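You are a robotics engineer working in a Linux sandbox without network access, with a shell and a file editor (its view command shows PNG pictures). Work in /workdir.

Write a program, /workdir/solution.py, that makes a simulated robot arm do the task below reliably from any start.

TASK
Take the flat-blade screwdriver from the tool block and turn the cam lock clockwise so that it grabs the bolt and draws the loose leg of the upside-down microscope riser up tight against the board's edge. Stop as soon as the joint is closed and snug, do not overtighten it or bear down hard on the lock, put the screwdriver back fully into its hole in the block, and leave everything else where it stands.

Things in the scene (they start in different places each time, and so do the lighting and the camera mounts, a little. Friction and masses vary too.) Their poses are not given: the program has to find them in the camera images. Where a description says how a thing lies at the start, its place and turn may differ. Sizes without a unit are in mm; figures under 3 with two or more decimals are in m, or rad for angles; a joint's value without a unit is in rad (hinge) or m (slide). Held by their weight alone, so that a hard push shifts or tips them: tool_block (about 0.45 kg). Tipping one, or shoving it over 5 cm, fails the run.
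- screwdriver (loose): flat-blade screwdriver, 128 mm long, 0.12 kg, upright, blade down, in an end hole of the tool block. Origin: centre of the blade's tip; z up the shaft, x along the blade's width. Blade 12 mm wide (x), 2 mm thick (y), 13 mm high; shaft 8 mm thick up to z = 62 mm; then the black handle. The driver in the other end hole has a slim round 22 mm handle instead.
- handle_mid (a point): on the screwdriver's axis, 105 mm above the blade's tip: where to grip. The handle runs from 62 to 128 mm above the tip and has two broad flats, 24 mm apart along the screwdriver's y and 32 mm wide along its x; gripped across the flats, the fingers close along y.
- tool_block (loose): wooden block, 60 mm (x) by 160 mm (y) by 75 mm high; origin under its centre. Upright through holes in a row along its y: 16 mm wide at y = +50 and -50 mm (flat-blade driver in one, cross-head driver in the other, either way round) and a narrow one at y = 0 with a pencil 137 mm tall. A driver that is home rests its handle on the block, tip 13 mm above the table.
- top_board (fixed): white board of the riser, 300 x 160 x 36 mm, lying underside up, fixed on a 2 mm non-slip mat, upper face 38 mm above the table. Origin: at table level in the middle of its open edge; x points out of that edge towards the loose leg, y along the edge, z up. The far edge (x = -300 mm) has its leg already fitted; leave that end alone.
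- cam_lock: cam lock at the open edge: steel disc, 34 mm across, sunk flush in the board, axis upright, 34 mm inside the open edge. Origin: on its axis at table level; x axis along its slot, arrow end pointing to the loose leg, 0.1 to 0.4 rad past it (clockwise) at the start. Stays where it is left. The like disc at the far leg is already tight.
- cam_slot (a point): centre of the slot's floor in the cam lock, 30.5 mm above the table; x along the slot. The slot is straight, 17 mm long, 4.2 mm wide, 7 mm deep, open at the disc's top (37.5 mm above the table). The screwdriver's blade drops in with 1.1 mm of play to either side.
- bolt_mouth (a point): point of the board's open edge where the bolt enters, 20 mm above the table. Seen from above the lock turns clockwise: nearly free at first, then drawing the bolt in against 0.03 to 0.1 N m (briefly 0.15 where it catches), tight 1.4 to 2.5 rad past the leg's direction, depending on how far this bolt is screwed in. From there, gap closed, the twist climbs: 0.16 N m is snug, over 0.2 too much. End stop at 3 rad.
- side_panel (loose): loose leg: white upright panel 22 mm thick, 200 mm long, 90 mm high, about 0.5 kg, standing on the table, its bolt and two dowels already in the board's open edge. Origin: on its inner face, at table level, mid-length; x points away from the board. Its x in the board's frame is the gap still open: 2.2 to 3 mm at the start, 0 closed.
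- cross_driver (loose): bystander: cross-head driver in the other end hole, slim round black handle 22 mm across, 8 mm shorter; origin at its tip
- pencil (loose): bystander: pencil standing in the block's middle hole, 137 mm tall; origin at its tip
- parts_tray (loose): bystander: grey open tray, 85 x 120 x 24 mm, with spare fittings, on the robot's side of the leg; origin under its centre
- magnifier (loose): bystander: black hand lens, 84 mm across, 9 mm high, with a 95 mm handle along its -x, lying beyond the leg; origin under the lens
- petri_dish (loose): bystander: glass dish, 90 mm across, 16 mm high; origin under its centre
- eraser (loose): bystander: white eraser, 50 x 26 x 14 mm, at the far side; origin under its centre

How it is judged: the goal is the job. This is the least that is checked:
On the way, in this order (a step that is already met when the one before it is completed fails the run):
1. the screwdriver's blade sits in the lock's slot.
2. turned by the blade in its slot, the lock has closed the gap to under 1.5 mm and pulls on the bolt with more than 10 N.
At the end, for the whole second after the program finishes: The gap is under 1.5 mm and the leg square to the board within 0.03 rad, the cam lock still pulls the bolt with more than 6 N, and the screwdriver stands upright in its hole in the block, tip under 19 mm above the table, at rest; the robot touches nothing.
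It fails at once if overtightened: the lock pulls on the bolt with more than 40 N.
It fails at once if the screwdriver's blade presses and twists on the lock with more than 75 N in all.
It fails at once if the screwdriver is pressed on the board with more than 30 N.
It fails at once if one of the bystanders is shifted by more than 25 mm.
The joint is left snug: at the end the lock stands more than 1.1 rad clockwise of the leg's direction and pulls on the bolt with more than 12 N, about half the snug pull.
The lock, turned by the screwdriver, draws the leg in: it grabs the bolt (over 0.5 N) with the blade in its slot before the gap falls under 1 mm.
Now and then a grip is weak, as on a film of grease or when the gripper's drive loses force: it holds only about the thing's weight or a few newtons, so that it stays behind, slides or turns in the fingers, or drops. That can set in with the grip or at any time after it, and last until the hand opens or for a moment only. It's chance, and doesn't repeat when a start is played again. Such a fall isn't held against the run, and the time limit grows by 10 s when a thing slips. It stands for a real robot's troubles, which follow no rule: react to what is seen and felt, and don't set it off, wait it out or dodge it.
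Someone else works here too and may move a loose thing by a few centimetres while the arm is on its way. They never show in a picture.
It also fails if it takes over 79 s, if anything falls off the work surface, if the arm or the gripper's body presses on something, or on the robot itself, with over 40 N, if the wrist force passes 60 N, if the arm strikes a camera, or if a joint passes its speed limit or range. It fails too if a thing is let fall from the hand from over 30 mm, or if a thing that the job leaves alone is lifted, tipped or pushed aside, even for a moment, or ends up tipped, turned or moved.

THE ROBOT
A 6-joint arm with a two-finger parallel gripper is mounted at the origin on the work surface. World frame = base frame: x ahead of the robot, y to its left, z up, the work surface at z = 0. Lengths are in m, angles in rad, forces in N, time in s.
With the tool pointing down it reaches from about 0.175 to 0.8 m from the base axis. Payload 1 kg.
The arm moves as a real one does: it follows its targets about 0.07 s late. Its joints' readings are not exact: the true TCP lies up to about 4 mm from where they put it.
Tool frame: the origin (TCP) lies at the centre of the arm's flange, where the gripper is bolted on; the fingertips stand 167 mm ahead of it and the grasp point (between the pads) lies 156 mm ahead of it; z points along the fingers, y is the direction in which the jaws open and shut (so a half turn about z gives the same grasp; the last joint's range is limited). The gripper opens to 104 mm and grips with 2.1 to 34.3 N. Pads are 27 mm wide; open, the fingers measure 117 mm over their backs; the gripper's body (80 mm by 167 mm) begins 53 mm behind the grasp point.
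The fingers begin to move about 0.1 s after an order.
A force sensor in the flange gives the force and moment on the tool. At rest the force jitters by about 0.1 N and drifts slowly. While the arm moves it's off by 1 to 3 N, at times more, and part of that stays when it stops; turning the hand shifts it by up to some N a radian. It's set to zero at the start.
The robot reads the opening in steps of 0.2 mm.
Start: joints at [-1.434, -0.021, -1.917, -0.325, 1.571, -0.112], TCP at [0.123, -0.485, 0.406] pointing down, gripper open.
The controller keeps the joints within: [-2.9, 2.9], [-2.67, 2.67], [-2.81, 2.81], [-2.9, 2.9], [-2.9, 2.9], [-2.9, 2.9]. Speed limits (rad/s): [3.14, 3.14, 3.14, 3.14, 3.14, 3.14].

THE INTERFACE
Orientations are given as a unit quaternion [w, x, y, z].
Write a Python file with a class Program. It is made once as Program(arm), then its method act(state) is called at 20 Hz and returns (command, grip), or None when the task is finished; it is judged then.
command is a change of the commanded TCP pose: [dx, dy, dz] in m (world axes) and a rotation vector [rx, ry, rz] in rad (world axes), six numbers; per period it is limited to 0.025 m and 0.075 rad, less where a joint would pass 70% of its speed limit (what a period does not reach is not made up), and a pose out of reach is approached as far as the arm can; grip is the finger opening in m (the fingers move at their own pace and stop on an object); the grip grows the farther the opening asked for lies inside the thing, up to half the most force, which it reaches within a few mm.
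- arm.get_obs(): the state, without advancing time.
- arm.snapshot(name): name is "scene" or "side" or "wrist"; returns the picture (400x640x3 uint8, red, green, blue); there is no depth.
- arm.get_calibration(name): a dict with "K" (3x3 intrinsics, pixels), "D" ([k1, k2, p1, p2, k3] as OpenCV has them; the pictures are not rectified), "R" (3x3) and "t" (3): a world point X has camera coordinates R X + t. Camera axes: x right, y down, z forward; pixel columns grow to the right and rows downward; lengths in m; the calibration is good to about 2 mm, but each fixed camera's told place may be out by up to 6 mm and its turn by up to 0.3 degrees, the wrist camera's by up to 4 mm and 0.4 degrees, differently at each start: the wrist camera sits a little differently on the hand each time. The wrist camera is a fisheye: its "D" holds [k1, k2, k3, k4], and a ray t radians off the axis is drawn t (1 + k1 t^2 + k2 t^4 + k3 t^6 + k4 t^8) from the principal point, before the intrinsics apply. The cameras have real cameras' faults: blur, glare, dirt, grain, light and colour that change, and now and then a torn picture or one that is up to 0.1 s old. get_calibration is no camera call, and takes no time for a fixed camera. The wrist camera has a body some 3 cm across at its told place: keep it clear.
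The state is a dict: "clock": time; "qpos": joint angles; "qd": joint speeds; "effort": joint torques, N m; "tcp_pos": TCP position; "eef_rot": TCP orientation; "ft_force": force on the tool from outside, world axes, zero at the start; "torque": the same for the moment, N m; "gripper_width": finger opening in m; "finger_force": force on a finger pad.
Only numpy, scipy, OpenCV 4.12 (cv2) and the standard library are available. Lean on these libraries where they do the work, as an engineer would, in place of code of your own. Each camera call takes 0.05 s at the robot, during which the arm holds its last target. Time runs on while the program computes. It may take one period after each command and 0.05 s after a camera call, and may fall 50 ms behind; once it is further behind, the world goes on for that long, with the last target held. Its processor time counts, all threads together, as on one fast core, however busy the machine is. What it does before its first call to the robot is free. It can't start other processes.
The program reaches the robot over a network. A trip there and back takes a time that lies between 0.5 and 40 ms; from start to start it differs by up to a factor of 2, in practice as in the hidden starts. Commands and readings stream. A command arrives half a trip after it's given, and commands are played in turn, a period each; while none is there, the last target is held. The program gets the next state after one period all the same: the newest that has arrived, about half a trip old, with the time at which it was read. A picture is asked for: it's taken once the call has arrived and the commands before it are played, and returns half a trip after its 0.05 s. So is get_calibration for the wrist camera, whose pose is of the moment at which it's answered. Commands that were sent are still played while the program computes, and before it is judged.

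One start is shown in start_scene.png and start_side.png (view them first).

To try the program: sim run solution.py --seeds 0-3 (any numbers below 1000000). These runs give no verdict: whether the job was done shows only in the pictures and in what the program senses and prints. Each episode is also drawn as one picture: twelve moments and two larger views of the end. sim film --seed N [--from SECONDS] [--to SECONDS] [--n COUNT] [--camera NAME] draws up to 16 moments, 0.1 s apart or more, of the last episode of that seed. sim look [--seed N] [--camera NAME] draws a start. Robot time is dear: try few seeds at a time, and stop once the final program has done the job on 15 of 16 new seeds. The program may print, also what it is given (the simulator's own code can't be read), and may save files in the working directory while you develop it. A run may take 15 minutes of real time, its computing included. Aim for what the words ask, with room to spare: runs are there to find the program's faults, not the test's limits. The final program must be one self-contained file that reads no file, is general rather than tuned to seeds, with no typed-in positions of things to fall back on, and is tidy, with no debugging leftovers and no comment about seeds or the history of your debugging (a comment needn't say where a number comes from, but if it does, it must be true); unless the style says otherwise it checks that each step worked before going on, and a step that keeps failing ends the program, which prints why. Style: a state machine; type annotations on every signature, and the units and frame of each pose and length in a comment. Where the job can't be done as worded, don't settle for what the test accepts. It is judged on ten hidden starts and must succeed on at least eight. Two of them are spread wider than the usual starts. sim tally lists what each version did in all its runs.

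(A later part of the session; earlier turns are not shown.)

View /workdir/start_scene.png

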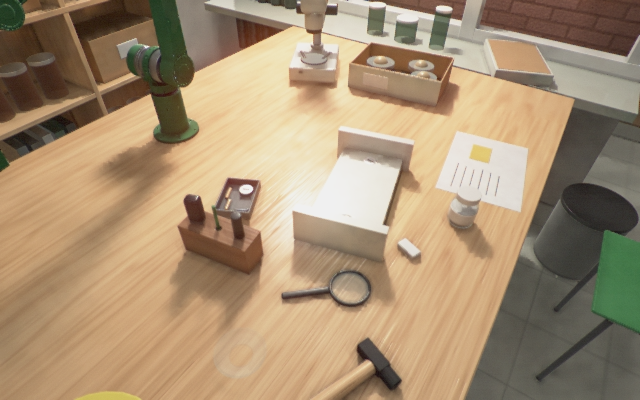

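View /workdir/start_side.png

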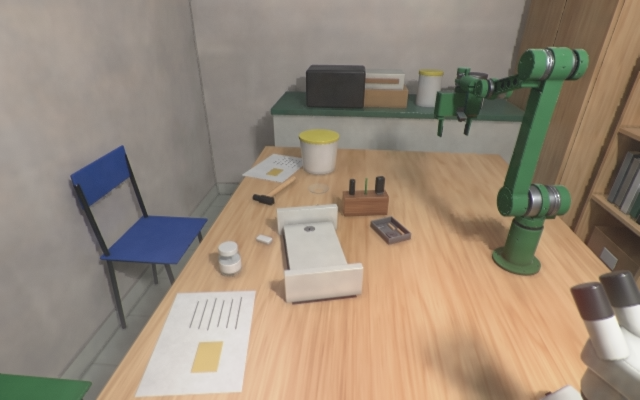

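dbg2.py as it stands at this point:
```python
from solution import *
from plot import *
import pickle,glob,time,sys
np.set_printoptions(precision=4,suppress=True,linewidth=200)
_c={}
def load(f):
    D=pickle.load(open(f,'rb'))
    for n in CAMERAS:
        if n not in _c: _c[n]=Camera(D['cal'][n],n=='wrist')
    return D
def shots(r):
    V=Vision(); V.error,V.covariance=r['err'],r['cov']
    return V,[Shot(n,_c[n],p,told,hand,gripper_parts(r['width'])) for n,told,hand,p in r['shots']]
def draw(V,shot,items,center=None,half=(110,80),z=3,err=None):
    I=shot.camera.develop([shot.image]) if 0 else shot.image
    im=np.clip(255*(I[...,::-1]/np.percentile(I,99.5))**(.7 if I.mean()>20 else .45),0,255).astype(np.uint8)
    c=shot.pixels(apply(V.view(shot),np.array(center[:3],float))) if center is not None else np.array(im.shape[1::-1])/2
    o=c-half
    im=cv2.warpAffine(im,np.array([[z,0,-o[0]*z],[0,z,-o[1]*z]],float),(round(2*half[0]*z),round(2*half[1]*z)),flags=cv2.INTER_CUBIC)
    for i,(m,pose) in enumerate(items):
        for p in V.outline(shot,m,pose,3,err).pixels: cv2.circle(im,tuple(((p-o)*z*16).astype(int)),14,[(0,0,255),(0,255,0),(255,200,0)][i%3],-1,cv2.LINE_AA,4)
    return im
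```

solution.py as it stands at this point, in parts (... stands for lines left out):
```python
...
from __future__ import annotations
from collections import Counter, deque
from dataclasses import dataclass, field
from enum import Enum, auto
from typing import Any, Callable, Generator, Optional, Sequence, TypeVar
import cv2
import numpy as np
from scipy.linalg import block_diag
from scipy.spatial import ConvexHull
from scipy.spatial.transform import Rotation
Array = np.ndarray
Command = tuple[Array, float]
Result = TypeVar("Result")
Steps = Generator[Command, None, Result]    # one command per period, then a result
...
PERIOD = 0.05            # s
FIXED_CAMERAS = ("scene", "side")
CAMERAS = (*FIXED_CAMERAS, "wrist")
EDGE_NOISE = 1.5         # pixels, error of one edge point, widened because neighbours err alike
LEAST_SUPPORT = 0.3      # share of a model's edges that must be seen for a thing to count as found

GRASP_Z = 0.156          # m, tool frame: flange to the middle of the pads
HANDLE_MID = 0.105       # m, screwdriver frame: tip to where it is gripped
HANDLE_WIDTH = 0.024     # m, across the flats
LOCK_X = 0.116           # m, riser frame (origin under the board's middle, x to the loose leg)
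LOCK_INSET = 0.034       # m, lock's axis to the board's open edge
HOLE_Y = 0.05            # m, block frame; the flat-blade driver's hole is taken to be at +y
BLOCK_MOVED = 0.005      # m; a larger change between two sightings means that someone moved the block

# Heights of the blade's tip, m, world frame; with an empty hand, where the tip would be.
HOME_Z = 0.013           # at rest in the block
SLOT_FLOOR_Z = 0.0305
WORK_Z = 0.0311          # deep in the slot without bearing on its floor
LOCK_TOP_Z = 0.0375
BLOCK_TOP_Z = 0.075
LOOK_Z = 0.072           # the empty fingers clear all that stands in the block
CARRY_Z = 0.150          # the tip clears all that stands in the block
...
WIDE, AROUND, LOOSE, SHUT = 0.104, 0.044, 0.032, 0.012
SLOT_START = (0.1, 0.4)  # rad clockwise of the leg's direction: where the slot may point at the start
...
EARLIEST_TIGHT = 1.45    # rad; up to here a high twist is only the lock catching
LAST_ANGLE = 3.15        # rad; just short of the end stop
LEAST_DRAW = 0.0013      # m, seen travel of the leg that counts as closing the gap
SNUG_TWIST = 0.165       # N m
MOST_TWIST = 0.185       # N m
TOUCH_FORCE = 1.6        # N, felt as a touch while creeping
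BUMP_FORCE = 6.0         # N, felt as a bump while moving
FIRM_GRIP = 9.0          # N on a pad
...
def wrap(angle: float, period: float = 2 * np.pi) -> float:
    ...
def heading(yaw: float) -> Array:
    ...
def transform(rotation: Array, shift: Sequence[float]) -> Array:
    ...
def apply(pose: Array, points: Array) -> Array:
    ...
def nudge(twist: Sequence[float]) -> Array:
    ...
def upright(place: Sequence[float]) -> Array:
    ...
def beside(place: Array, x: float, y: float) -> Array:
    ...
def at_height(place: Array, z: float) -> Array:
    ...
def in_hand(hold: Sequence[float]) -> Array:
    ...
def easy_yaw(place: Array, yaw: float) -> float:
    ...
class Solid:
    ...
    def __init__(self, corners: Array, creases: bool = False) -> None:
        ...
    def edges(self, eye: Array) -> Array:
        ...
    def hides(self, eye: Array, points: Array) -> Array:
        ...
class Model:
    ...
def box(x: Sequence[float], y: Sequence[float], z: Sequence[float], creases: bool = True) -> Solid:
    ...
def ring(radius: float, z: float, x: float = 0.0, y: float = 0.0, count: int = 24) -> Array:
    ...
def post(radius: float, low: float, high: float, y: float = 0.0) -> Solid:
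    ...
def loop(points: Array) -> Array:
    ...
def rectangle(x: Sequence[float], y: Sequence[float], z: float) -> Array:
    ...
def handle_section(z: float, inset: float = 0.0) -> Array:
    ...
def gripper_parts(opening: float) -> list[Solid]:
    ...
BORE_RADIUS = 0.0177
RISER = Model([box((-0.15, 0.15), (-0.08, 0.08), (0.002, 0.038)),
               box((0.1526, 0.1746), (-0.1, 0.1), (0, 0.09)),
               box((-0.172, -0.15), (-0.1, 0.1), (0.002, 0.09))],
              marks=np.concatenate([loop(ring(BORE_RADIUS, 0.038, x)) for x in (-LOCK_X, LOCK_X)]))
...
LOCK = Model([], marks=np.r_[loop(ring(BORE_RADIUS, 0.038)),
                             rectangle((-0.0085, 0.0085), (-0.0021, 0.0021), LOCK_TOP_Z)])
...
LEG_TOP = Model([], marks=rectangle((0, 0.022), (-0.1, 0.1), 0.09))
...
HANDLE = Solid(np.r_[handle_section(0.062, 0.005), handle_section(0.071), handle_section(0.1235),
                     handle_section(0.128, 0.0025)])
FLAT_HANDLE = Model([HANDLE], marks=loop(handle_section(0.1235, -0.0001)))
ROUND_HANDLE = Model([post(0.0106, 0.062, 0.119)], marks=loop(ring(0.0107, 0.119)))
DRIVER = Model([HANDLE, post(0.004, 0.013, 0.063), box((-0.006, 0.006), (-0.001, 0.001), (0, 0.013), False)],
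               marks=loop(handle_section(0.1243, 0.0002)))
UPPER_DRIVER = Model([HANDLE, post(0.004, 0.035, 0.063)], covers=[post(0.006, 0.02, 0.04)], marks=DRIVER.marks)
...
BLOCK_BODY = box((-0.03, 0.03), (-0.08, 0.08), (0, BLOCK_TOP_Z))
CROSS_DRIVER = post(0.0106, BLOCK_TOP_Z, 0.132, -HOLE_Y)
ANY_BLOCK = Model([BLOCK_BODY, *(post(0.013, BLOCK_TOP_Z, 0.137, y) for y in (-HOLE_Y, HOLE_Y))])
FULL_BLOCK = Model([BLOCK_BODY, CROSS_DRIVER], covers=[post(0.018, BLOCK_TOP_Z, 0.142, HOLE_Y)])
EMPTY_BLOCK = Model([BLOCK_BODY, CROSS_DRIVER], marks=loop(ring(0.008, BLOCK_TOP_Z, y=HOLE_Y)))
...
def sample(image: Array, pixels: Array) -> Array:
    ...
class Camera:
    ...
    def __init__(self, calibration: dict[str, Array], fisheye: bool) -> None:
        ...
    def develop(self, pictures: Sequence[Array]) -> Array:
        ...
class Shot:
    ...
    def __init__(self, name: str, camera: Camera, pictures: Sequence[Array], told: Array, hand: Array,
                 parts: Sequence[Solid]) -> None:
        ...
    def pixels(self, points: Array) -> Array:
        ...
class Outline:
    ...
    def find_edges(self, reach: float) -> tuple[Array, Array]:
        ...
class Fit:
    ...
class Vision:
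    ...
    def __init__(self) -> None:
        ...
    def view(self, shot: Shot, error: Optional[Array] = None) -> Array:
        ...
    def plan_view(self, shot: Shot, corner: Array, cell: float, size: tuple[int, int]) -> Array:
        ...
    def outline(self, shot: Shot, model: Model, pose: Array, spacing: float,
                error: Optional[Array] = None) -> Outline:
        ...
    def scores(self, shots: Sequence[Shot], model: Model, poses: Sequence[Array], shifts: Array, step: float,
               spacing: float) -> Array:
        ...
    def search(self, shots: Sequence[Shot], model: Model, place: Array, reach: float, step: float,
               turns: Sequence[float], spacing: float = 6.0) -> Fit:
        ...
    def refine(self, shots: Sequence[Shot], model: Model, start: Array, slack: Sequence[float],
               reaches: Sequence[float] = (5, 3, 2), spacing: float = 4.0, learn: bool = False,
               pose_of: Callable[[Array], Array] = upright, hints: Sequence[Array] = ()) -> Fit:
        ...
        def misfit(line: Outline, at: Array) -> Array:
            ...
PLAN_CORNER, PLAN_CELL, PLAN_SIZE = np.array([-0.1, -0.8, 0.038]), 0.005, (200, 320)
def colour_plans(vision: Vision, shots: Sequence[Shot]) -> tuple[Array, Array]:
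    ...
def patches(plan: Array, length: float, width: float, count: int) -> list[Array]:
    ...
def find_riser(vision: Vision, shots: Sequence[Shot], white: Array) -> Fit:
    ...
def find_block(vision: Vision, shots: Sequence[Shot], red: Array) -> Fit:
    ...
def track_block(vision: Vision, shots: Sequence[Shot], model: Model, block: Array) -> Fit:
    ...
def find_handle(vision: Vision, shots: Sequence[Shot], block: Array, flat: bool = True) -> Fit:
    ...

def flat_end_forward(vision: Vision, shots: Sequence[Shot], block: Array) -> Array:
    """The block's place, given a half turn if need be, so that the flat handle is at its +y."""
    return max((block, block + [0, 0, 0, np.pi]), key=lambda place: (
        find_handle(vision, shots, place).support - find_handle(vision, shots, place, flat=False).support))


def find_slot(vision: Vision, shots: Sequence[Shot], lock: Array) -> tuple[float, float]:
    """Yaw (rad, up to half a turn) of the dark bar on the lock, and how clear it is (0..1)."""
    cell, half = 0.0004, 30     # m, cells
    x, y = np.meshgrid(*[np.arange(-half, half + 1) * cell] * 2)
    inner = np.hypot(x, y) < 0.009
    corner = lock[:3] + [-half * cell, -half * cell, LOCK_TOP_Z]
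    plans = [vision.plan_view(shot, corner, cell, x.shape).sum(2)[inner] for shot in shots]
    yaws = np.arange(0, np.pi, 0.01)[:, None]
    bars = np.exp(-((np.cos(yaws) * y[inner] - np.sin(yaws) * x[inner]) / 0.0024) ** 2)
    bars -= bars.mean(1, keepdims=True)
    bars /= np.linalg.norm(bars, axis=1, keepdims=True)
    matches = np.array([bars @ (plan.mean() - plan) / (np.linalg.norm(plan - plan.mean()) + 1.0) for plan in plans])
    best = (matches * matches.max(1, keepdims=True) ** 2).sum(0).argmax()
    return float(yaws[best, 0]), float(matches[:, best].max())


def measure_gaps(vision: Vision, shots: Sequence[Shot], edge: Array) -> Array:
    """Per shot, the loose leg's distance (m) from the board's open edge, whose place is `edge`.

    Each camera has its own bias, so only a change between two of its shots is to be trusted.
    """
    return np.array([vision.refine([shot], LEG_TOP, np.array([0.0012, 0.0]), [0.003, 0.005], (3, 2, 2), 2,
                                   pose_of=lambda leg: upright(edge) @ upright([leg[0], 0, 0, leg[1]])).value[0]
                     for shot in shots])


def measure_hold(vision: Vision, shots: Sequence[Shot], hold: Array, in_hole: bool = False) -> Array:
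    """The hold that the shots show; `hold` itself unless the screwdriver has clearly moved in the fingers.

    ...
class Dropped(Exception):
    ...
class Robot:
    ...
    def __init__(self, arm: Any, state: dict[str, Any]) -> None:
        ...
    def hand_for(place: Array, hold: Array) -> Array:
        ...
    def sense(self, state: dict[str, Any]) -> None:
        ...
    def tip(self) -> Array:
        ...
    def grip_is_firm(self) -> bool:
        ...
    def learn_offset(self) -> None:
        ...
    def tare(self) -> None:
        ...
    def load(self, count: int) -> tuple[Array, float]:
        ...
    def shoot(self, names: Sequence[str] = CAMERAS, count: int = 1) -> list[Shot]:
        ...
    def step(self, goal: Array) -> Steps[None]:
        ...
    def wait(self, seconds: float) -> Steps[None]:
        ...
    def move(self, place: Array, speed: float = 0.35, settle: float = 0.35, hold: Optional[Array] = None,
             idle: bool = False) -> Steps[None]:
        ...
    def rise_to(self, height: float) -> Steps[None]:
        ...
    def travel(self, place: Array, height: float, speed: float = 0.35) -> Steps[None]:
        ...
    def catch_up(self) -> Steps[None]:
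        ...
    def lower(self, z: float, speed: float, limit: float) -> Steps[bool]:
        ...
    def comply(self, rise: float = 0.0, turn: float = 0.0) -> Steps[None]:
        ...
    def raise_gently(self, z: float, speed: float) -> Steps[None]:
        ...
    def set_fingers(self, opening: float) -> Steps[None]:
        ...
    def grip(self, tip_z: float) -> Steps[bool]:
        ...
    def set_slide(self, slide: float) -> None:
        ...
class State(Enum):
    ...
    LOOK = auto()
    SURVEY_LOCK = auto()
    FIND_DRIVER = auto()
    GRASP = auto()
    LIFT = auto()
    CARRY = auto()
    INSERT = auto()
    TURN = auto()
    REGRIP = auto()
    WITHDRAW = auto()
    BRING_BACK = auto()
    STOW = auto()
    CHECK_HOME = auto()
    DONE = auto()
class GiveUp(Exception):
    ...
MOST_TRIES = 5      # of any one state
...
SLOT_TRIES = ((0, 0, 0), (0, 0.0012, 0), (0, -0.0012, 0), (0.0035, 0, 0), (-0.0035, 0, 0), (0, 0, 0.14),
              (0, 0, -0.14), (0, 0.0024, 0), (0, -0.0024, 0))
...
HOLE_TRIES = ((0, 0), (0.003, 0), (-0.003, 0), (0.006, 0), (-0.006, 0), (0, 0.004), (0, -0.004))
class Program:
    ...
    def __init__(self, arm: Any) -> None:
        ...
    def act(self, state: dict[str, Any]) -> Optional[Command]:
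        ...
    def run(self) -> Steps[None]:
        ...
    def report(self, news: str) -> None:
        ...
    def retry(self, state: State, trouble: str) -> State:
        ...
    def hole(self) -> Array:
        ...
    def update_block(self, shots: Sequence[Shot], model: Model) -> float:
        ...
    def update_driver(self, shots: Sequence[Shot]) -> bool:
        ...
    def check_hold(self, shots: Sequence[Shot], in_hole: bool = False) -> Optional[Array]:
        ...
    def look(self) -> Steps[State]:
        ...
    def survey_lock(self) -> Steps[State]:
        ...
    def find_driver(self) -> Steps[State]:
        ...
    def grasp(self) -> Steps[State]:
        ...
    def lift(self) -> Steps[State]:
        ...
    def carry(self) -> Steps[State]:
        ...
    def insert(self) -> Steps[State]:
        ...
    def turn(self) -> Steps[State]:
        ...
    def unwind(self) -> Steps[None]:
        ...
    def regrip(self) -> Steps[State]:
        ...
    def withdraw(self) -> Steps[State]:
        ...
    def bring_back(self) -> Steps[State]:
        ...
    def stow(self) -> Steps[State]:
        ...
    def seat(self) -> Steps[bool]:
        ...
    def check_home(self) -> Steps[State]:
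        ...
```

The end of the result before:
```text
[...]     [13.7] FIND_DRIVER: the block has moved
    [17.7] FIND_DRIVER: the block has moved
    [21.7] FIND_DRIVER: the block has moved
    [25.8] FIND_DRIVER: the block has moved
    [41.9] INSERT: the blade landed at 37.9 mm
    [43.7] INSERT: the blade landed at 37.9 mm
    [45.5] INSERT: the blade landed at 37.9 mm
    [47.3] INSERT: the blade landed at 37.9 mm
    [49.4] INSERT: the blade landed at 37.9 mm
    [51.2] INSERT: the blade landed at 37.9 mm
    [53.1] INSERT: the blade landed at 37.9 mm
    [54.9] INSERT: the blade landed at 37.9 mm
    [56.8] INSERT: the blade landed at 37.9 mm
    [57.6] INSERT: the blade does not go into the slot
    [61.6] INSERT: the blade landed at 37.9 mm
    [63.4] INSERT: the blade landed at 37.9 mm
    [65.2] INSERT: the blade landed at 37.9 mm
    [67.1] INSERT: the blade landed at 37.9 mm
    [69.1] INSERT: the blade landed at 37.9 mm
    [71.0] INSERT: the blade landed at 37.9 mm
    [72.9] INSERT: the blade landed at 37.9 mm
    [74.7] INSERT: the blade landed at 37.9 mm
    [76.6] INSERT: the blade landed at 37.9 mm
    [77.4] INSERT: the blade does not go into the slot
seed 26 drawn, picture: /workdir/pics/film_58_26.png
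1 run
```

```bash
cd /workdir; (cat solution.py wrap.py; cat <<'E'
_look=_P.look
def look(s):
    r=yield from _look(s); s.riser[3]+=np.pi; return r
_P.look=look
def fd(s):
    yield from s.robot.wait(.05); s.key='far%.2f'%s.riser[0]; return State.DONE
_P.find_driver=fd
E
) > dev_A.py; sim run dev_A.py --seeds 26,20; cat > t13.py <<'E'
from dbg2 import *
I=[]
for f in sorted(glob.glob('d/r_far*')):
    D=load(f); raw=D['raw']; V,O=shots(raw[0]); W=[shots(r)[1][0] for r in raw[1:4]]
    w,r=colour_plans(V,O); p=find_riser(V,O,w).value; print(p,D['riser'])
    H=[V.search([s],RISER,p,0.028,0.002,(-.02,0,.02),8) for s in W]; print([(h.value-p,h.support) for h in H])
    I+=[draw(V,s,[(RISER,upright(h.value))],None,(300,200),1) for s,h in zip(W,H)]
    print([L['qpos'] for L in D['log'][60::30]])
cv2.imwrite('m.png',grid(I,3))
E
python3 t13.py
```

View /workdir/m.png

```text
seed 26: ran (10.16 s, 0.4 s of it while the program computed)
  peaks (forces smoothed over 0.04 s; joint_speed as a share of its limit): {'wrist_N': 0.67, 'joint_speed': 0.44}
  printed:
    [8.8] Done: joint snug, screwdriver home.
    far0.43 SURVEY_LOCK@0.0 FIND_DRIVER@8.7 DONE@8.8
seed 20: ran (9.97 s, 0.37 s of it while the program computed)
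  peaks (forces smoothed over 0.04 s; joint_speed as a share of its limit): {'wrist_N': 0.68, 'joint_speed': 0.44}
  printed:
    [8.6] Done: joint snug, screwdriver home.
    far0.48 SURVEY_LOCK@0.0 FIND_DRIVER@8.5 DONE@8.6
seed 20 drawn, picture: /workdir/pics/film_60_20.png
seed 26 drawn, picture: /workdir/pics/film_60_26.png
2 run
[ 0.4303  0.2012 -0.      1.6622] [0.429  0.203  0.0014 7.9405]
[(array([-0.004,  0.006,  0.   , -0.02 ]), 0.40357092022895813), (array([-0.004,  0.002,  0.   ,  0.   ]), 0.5056719779968262), (array([-0.004, -0.002,  0.   , -0.02 ]), 0.49303245544433594)]
[array([ 0.4068, -0.0987, -2.1819, -0.5111,  1.5696,  1.652 ]), array([ 0.54  ,  0.1417, -1.9617, -0.5327,  1.5703,  1.5547]), array([ 0.54  ,  0.1417, -1.9617, -0.5327,  1.5707,  0.4185]), array([ 0.5401,  0.1417, -1.9618, -0.5327,  1.5727, -0.9227])]
[ 0.4851  0.127  -0.      1.6454] [0.4835 0.1337 0.0006 7.9284]
[(array([-0.002,  0.008,  0.   ,  0.   ]), 0.6239437460899353), (array([-0.002,  0.006,  0.   ,  0.   ]), 0.5929796695709229), (array([-0.002,  0.006,  0.   ,  0.   ]), 0.7718595266342163)]
[array([ 0.2878,  0.0291, -2.068 , -0.5252,  1.5705,  1.545 ]), array([ 0.3663,  0.1653, -1.934 , -0.5286,  1.5703,  1.1554]), array([ 0.3663,  0.1653, -1.934 , -0.5286,  1.5708,  0.1471]), array([ 0.3663,  0.1654, -1.934 , -0.5286,  1.5713, -1.0795])]
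```

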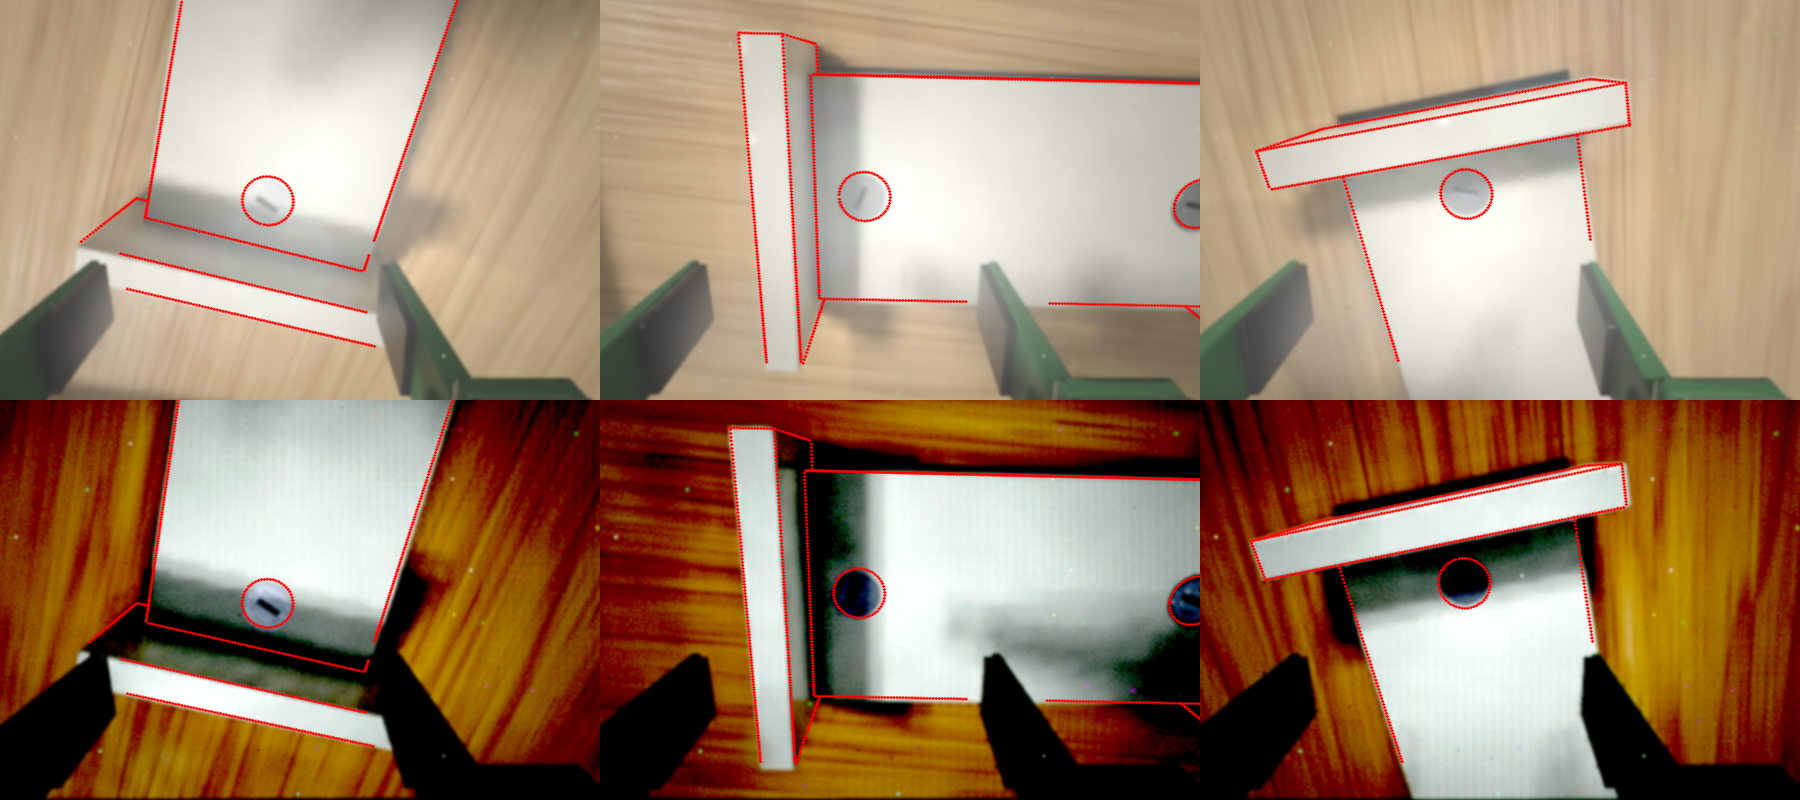

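```bash
cd /workdir; python3 - <<'E'
s=open('solution.py').read()
i=s.index("def find_slot"); j=s.index("def measure_gaps")
s=s[:i]+'''def find_slot(vision: Vision, shots: Sequence[Shot], lock: Array) -> tuple[float, float]:
    """Yaw (rad, up to half a turn) of the dark bar on the lock, and how clear it is (0..1)."""
    cell, half = 0.0005, 24     # m, cells
    x, y = np.meshgrid(*[np.arange(-half, half + 1) * cell] * 2)
    inner = np.hypot(x, y) < 0.009
    x, y = x[inner], y[inner]
    shading, _ = np.linalg.qr(np.c_[np.ones_like(x), x, y])

    def unshaded(values: Array) -> Array:
        return values - values @ shading @ shading.T

    # Bars at every yaw (rad), each a little to either side (m) of the lock's middle.
    yaws, sides = np.arange(0, np.pi, 0.02), np.linspace(-0.002, 0.002, 5)
    across = np.outer(np.cos(yaws), y) - np.outer(np.sin(yaws), x)
    bars = unshaded(np.exp(-((across - sides[:, None, None]) / 0.0024) ** 2))
    bars /= np.linalg.norm(bars, axis=2, keepdims=True)
    corner = lock[:3] + [-half * cell, -half * cell, LOCK_TOP_Z]
    plans = [unshaded(vision.plan_view(shot, corner, cell, inner.shape).sum(2)[inner]) for shot in shots]
    matches = np.array([(bars @ -plan).max(0) / (np.linalg.norm(plan) + 2.0) for plan in plans])
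    best = (matches * matches.max(1, keepdims=True) ** 4).sum(0).argmax()
    return float(yaws[best]), float(matches[:, best].max())


'''+s[j:]
s=s.replace("BLOCK_MOVED = 0.005 ","BLOCK_MOVED = 0.012 ")
open('solution.py','w').write(s)
E
cat > t13.py <<'E'
from dbg2 import *
for f in sorted(glob.glob('d/r_*')):
    D=load(f); raw=D['raw']; V,O=shots(raw[0]); W=[shots(r)[1][0] for r in raw[1:4]]
    w,r=colour_plans(V,O); F=find_riser(V,O,w); B=find_block(V,O,r); p=F.value; p[3]=D['riser'][3]+wrap(p[3]-D['riser'][3],np.pi)
    H=[V.search([s],RISER,p,0.028,0.002,(-.02,0,.02),8).value for s in W]
    R=V.refine(W+O,RISER,np.mean(H,0),[.004,.004,.002,.02],(4,4,3,2),5,learn=True,hints=H+[p]*2); lock=beside(R.value,LOCK_X,0)
    a=[find_slot(V,x,lock) for x in (W,W[:1],W[1:2],W[2:])]
    print(f,'%.2f %.2f %.2f'%(F.support,B.support,R.support),np.round((p-R.value)[:2]*1e3),[f'{wrap(lock[3]-y,np.pi):.2f}/{c:.2f}' for y,c in a])
D=load('d/r_0.42_-0.30.pkl'); r=[r for r in D['raw'] if r['ph']=='FIND_DRIVER'][0]; V,S=shots(r); b=track_block(V,S,FULL_BLOCK,r['block']); print(b,D['block'],V.refine(S,FULL_BLOCK,D['block'],[.004,.004,.001,.04]))
cv2.imwrite('m.png',grid([draw(V,s,[(FULL_BLOCK,upright(b.value)),(FULL_BLOCK,upright(D['block']))],b.value+[0,0,.07,0],*(((200,150),1.5) if s.name=='wrist' else ((66.67,50),4.5))) for s in S],3))
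E
export OMP_NUM_THREADS=1 OPENBLAS_NUM_THREADS=1;python3 t13.py
```

View /workdir/m.png

```text
d/r_0.42_-0.30.pkl 0.60 0.62 0.68 [-0. -5.] ['0.18/0.96', '0.18/0.96', '0.20/0.95', '0.18/0.94']
d/r_0.44_-0.22.pkl 0.77 0.63 0.65 [-0. -9.] ['0.18/0.92', '0.18/0.91', '0.18/0.92', '0.20/0.90']
d/r_0.45_-0.26.pkl 0.66 0.69 0.65 [-2. -5.] ['0.33/0.92', '0.33/0.92', '0.33/0.91', '0.33/0.91']
d/r_0.45_-0.37.pkl 0.67 0.60 0.65 [-4. -7.] ['0.22/0.96', '0.20/0.96', '0.24/0.88', '0.20/0.90']
d/r_0.47_-0.33.pkl 0.71 0.69 0.62 [-6. -7.] ['0.36/0.97', '0.34/0.97', '0.36/0.91', '0.36/0.94']
d/r_0.50_-0.36.pkl 0.65 0.64 0.65 [-1. -6.] ['0.29/0.95', '0.29/0.95', '0.29/0.91', '0.29/0.93']
d/r_0.51_-0.27.pkl 0.63 0.61 0.69 [-3. -7.] ['0.27/0.96', '0.27/0.96', '0.27/0.94', '0.29/0.95']
d/r_0.54_-0.34.pkl 0.67 0.59 0.65 [-4. -6.] ['0.21/0.84', '0.21/0.84', '0.23/0.80', '0.07/0.40']
d/r_0.57_-0.38.pkl 0.67 0.64 0.64 [-2. -8.] ['0.21/0.97', '0.23/0.97', '0.21/0.94', '0.23/0.94']
d/r_0.58_-0.26.pkl 0.68 0.55 0.66 [-5. -7.] ['0.18/0.94', '0.18/0.94', '0.18/0.87', '0.18/0.83']
d/r_0.60_-0.30.pkl 0.65 0.58 0.64 [-4. -7.] ['0.19/0.95', '0.19/0.95', '0.19/0.95', '0.19/0.95']
d/r_0.64_-0.25.pkl 0.69 0.71 0.66 [ 1. -9.] ['0.28/0.93', '0.26/0.93', '0.26/0.87', '0.30/0.86']
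d/r_far0.43.pkl 0.60 0.62 0.56 [ 1. -2.] ['-1.18/0.84', '-1.18/0.75', '-1.18/0.84', '-1.16/0.69']
d/r_far0.48.pkl 0.69 0.71 0.57 [ 2. -7.] ['-1.35/0.78', '-1.31/0.79', '1.49/0.57', '-1.47/0.47']
Fit(value=array([ 0.4163, -0.3009, -0.0009,  4.8508]), support=0.3475) [ 0.4166 -0.3024 -0.0031  4.8445] Fit(value=array([ 0.4163, -0.3015, -0.0029,  4.8468]), support=0.3525)
```

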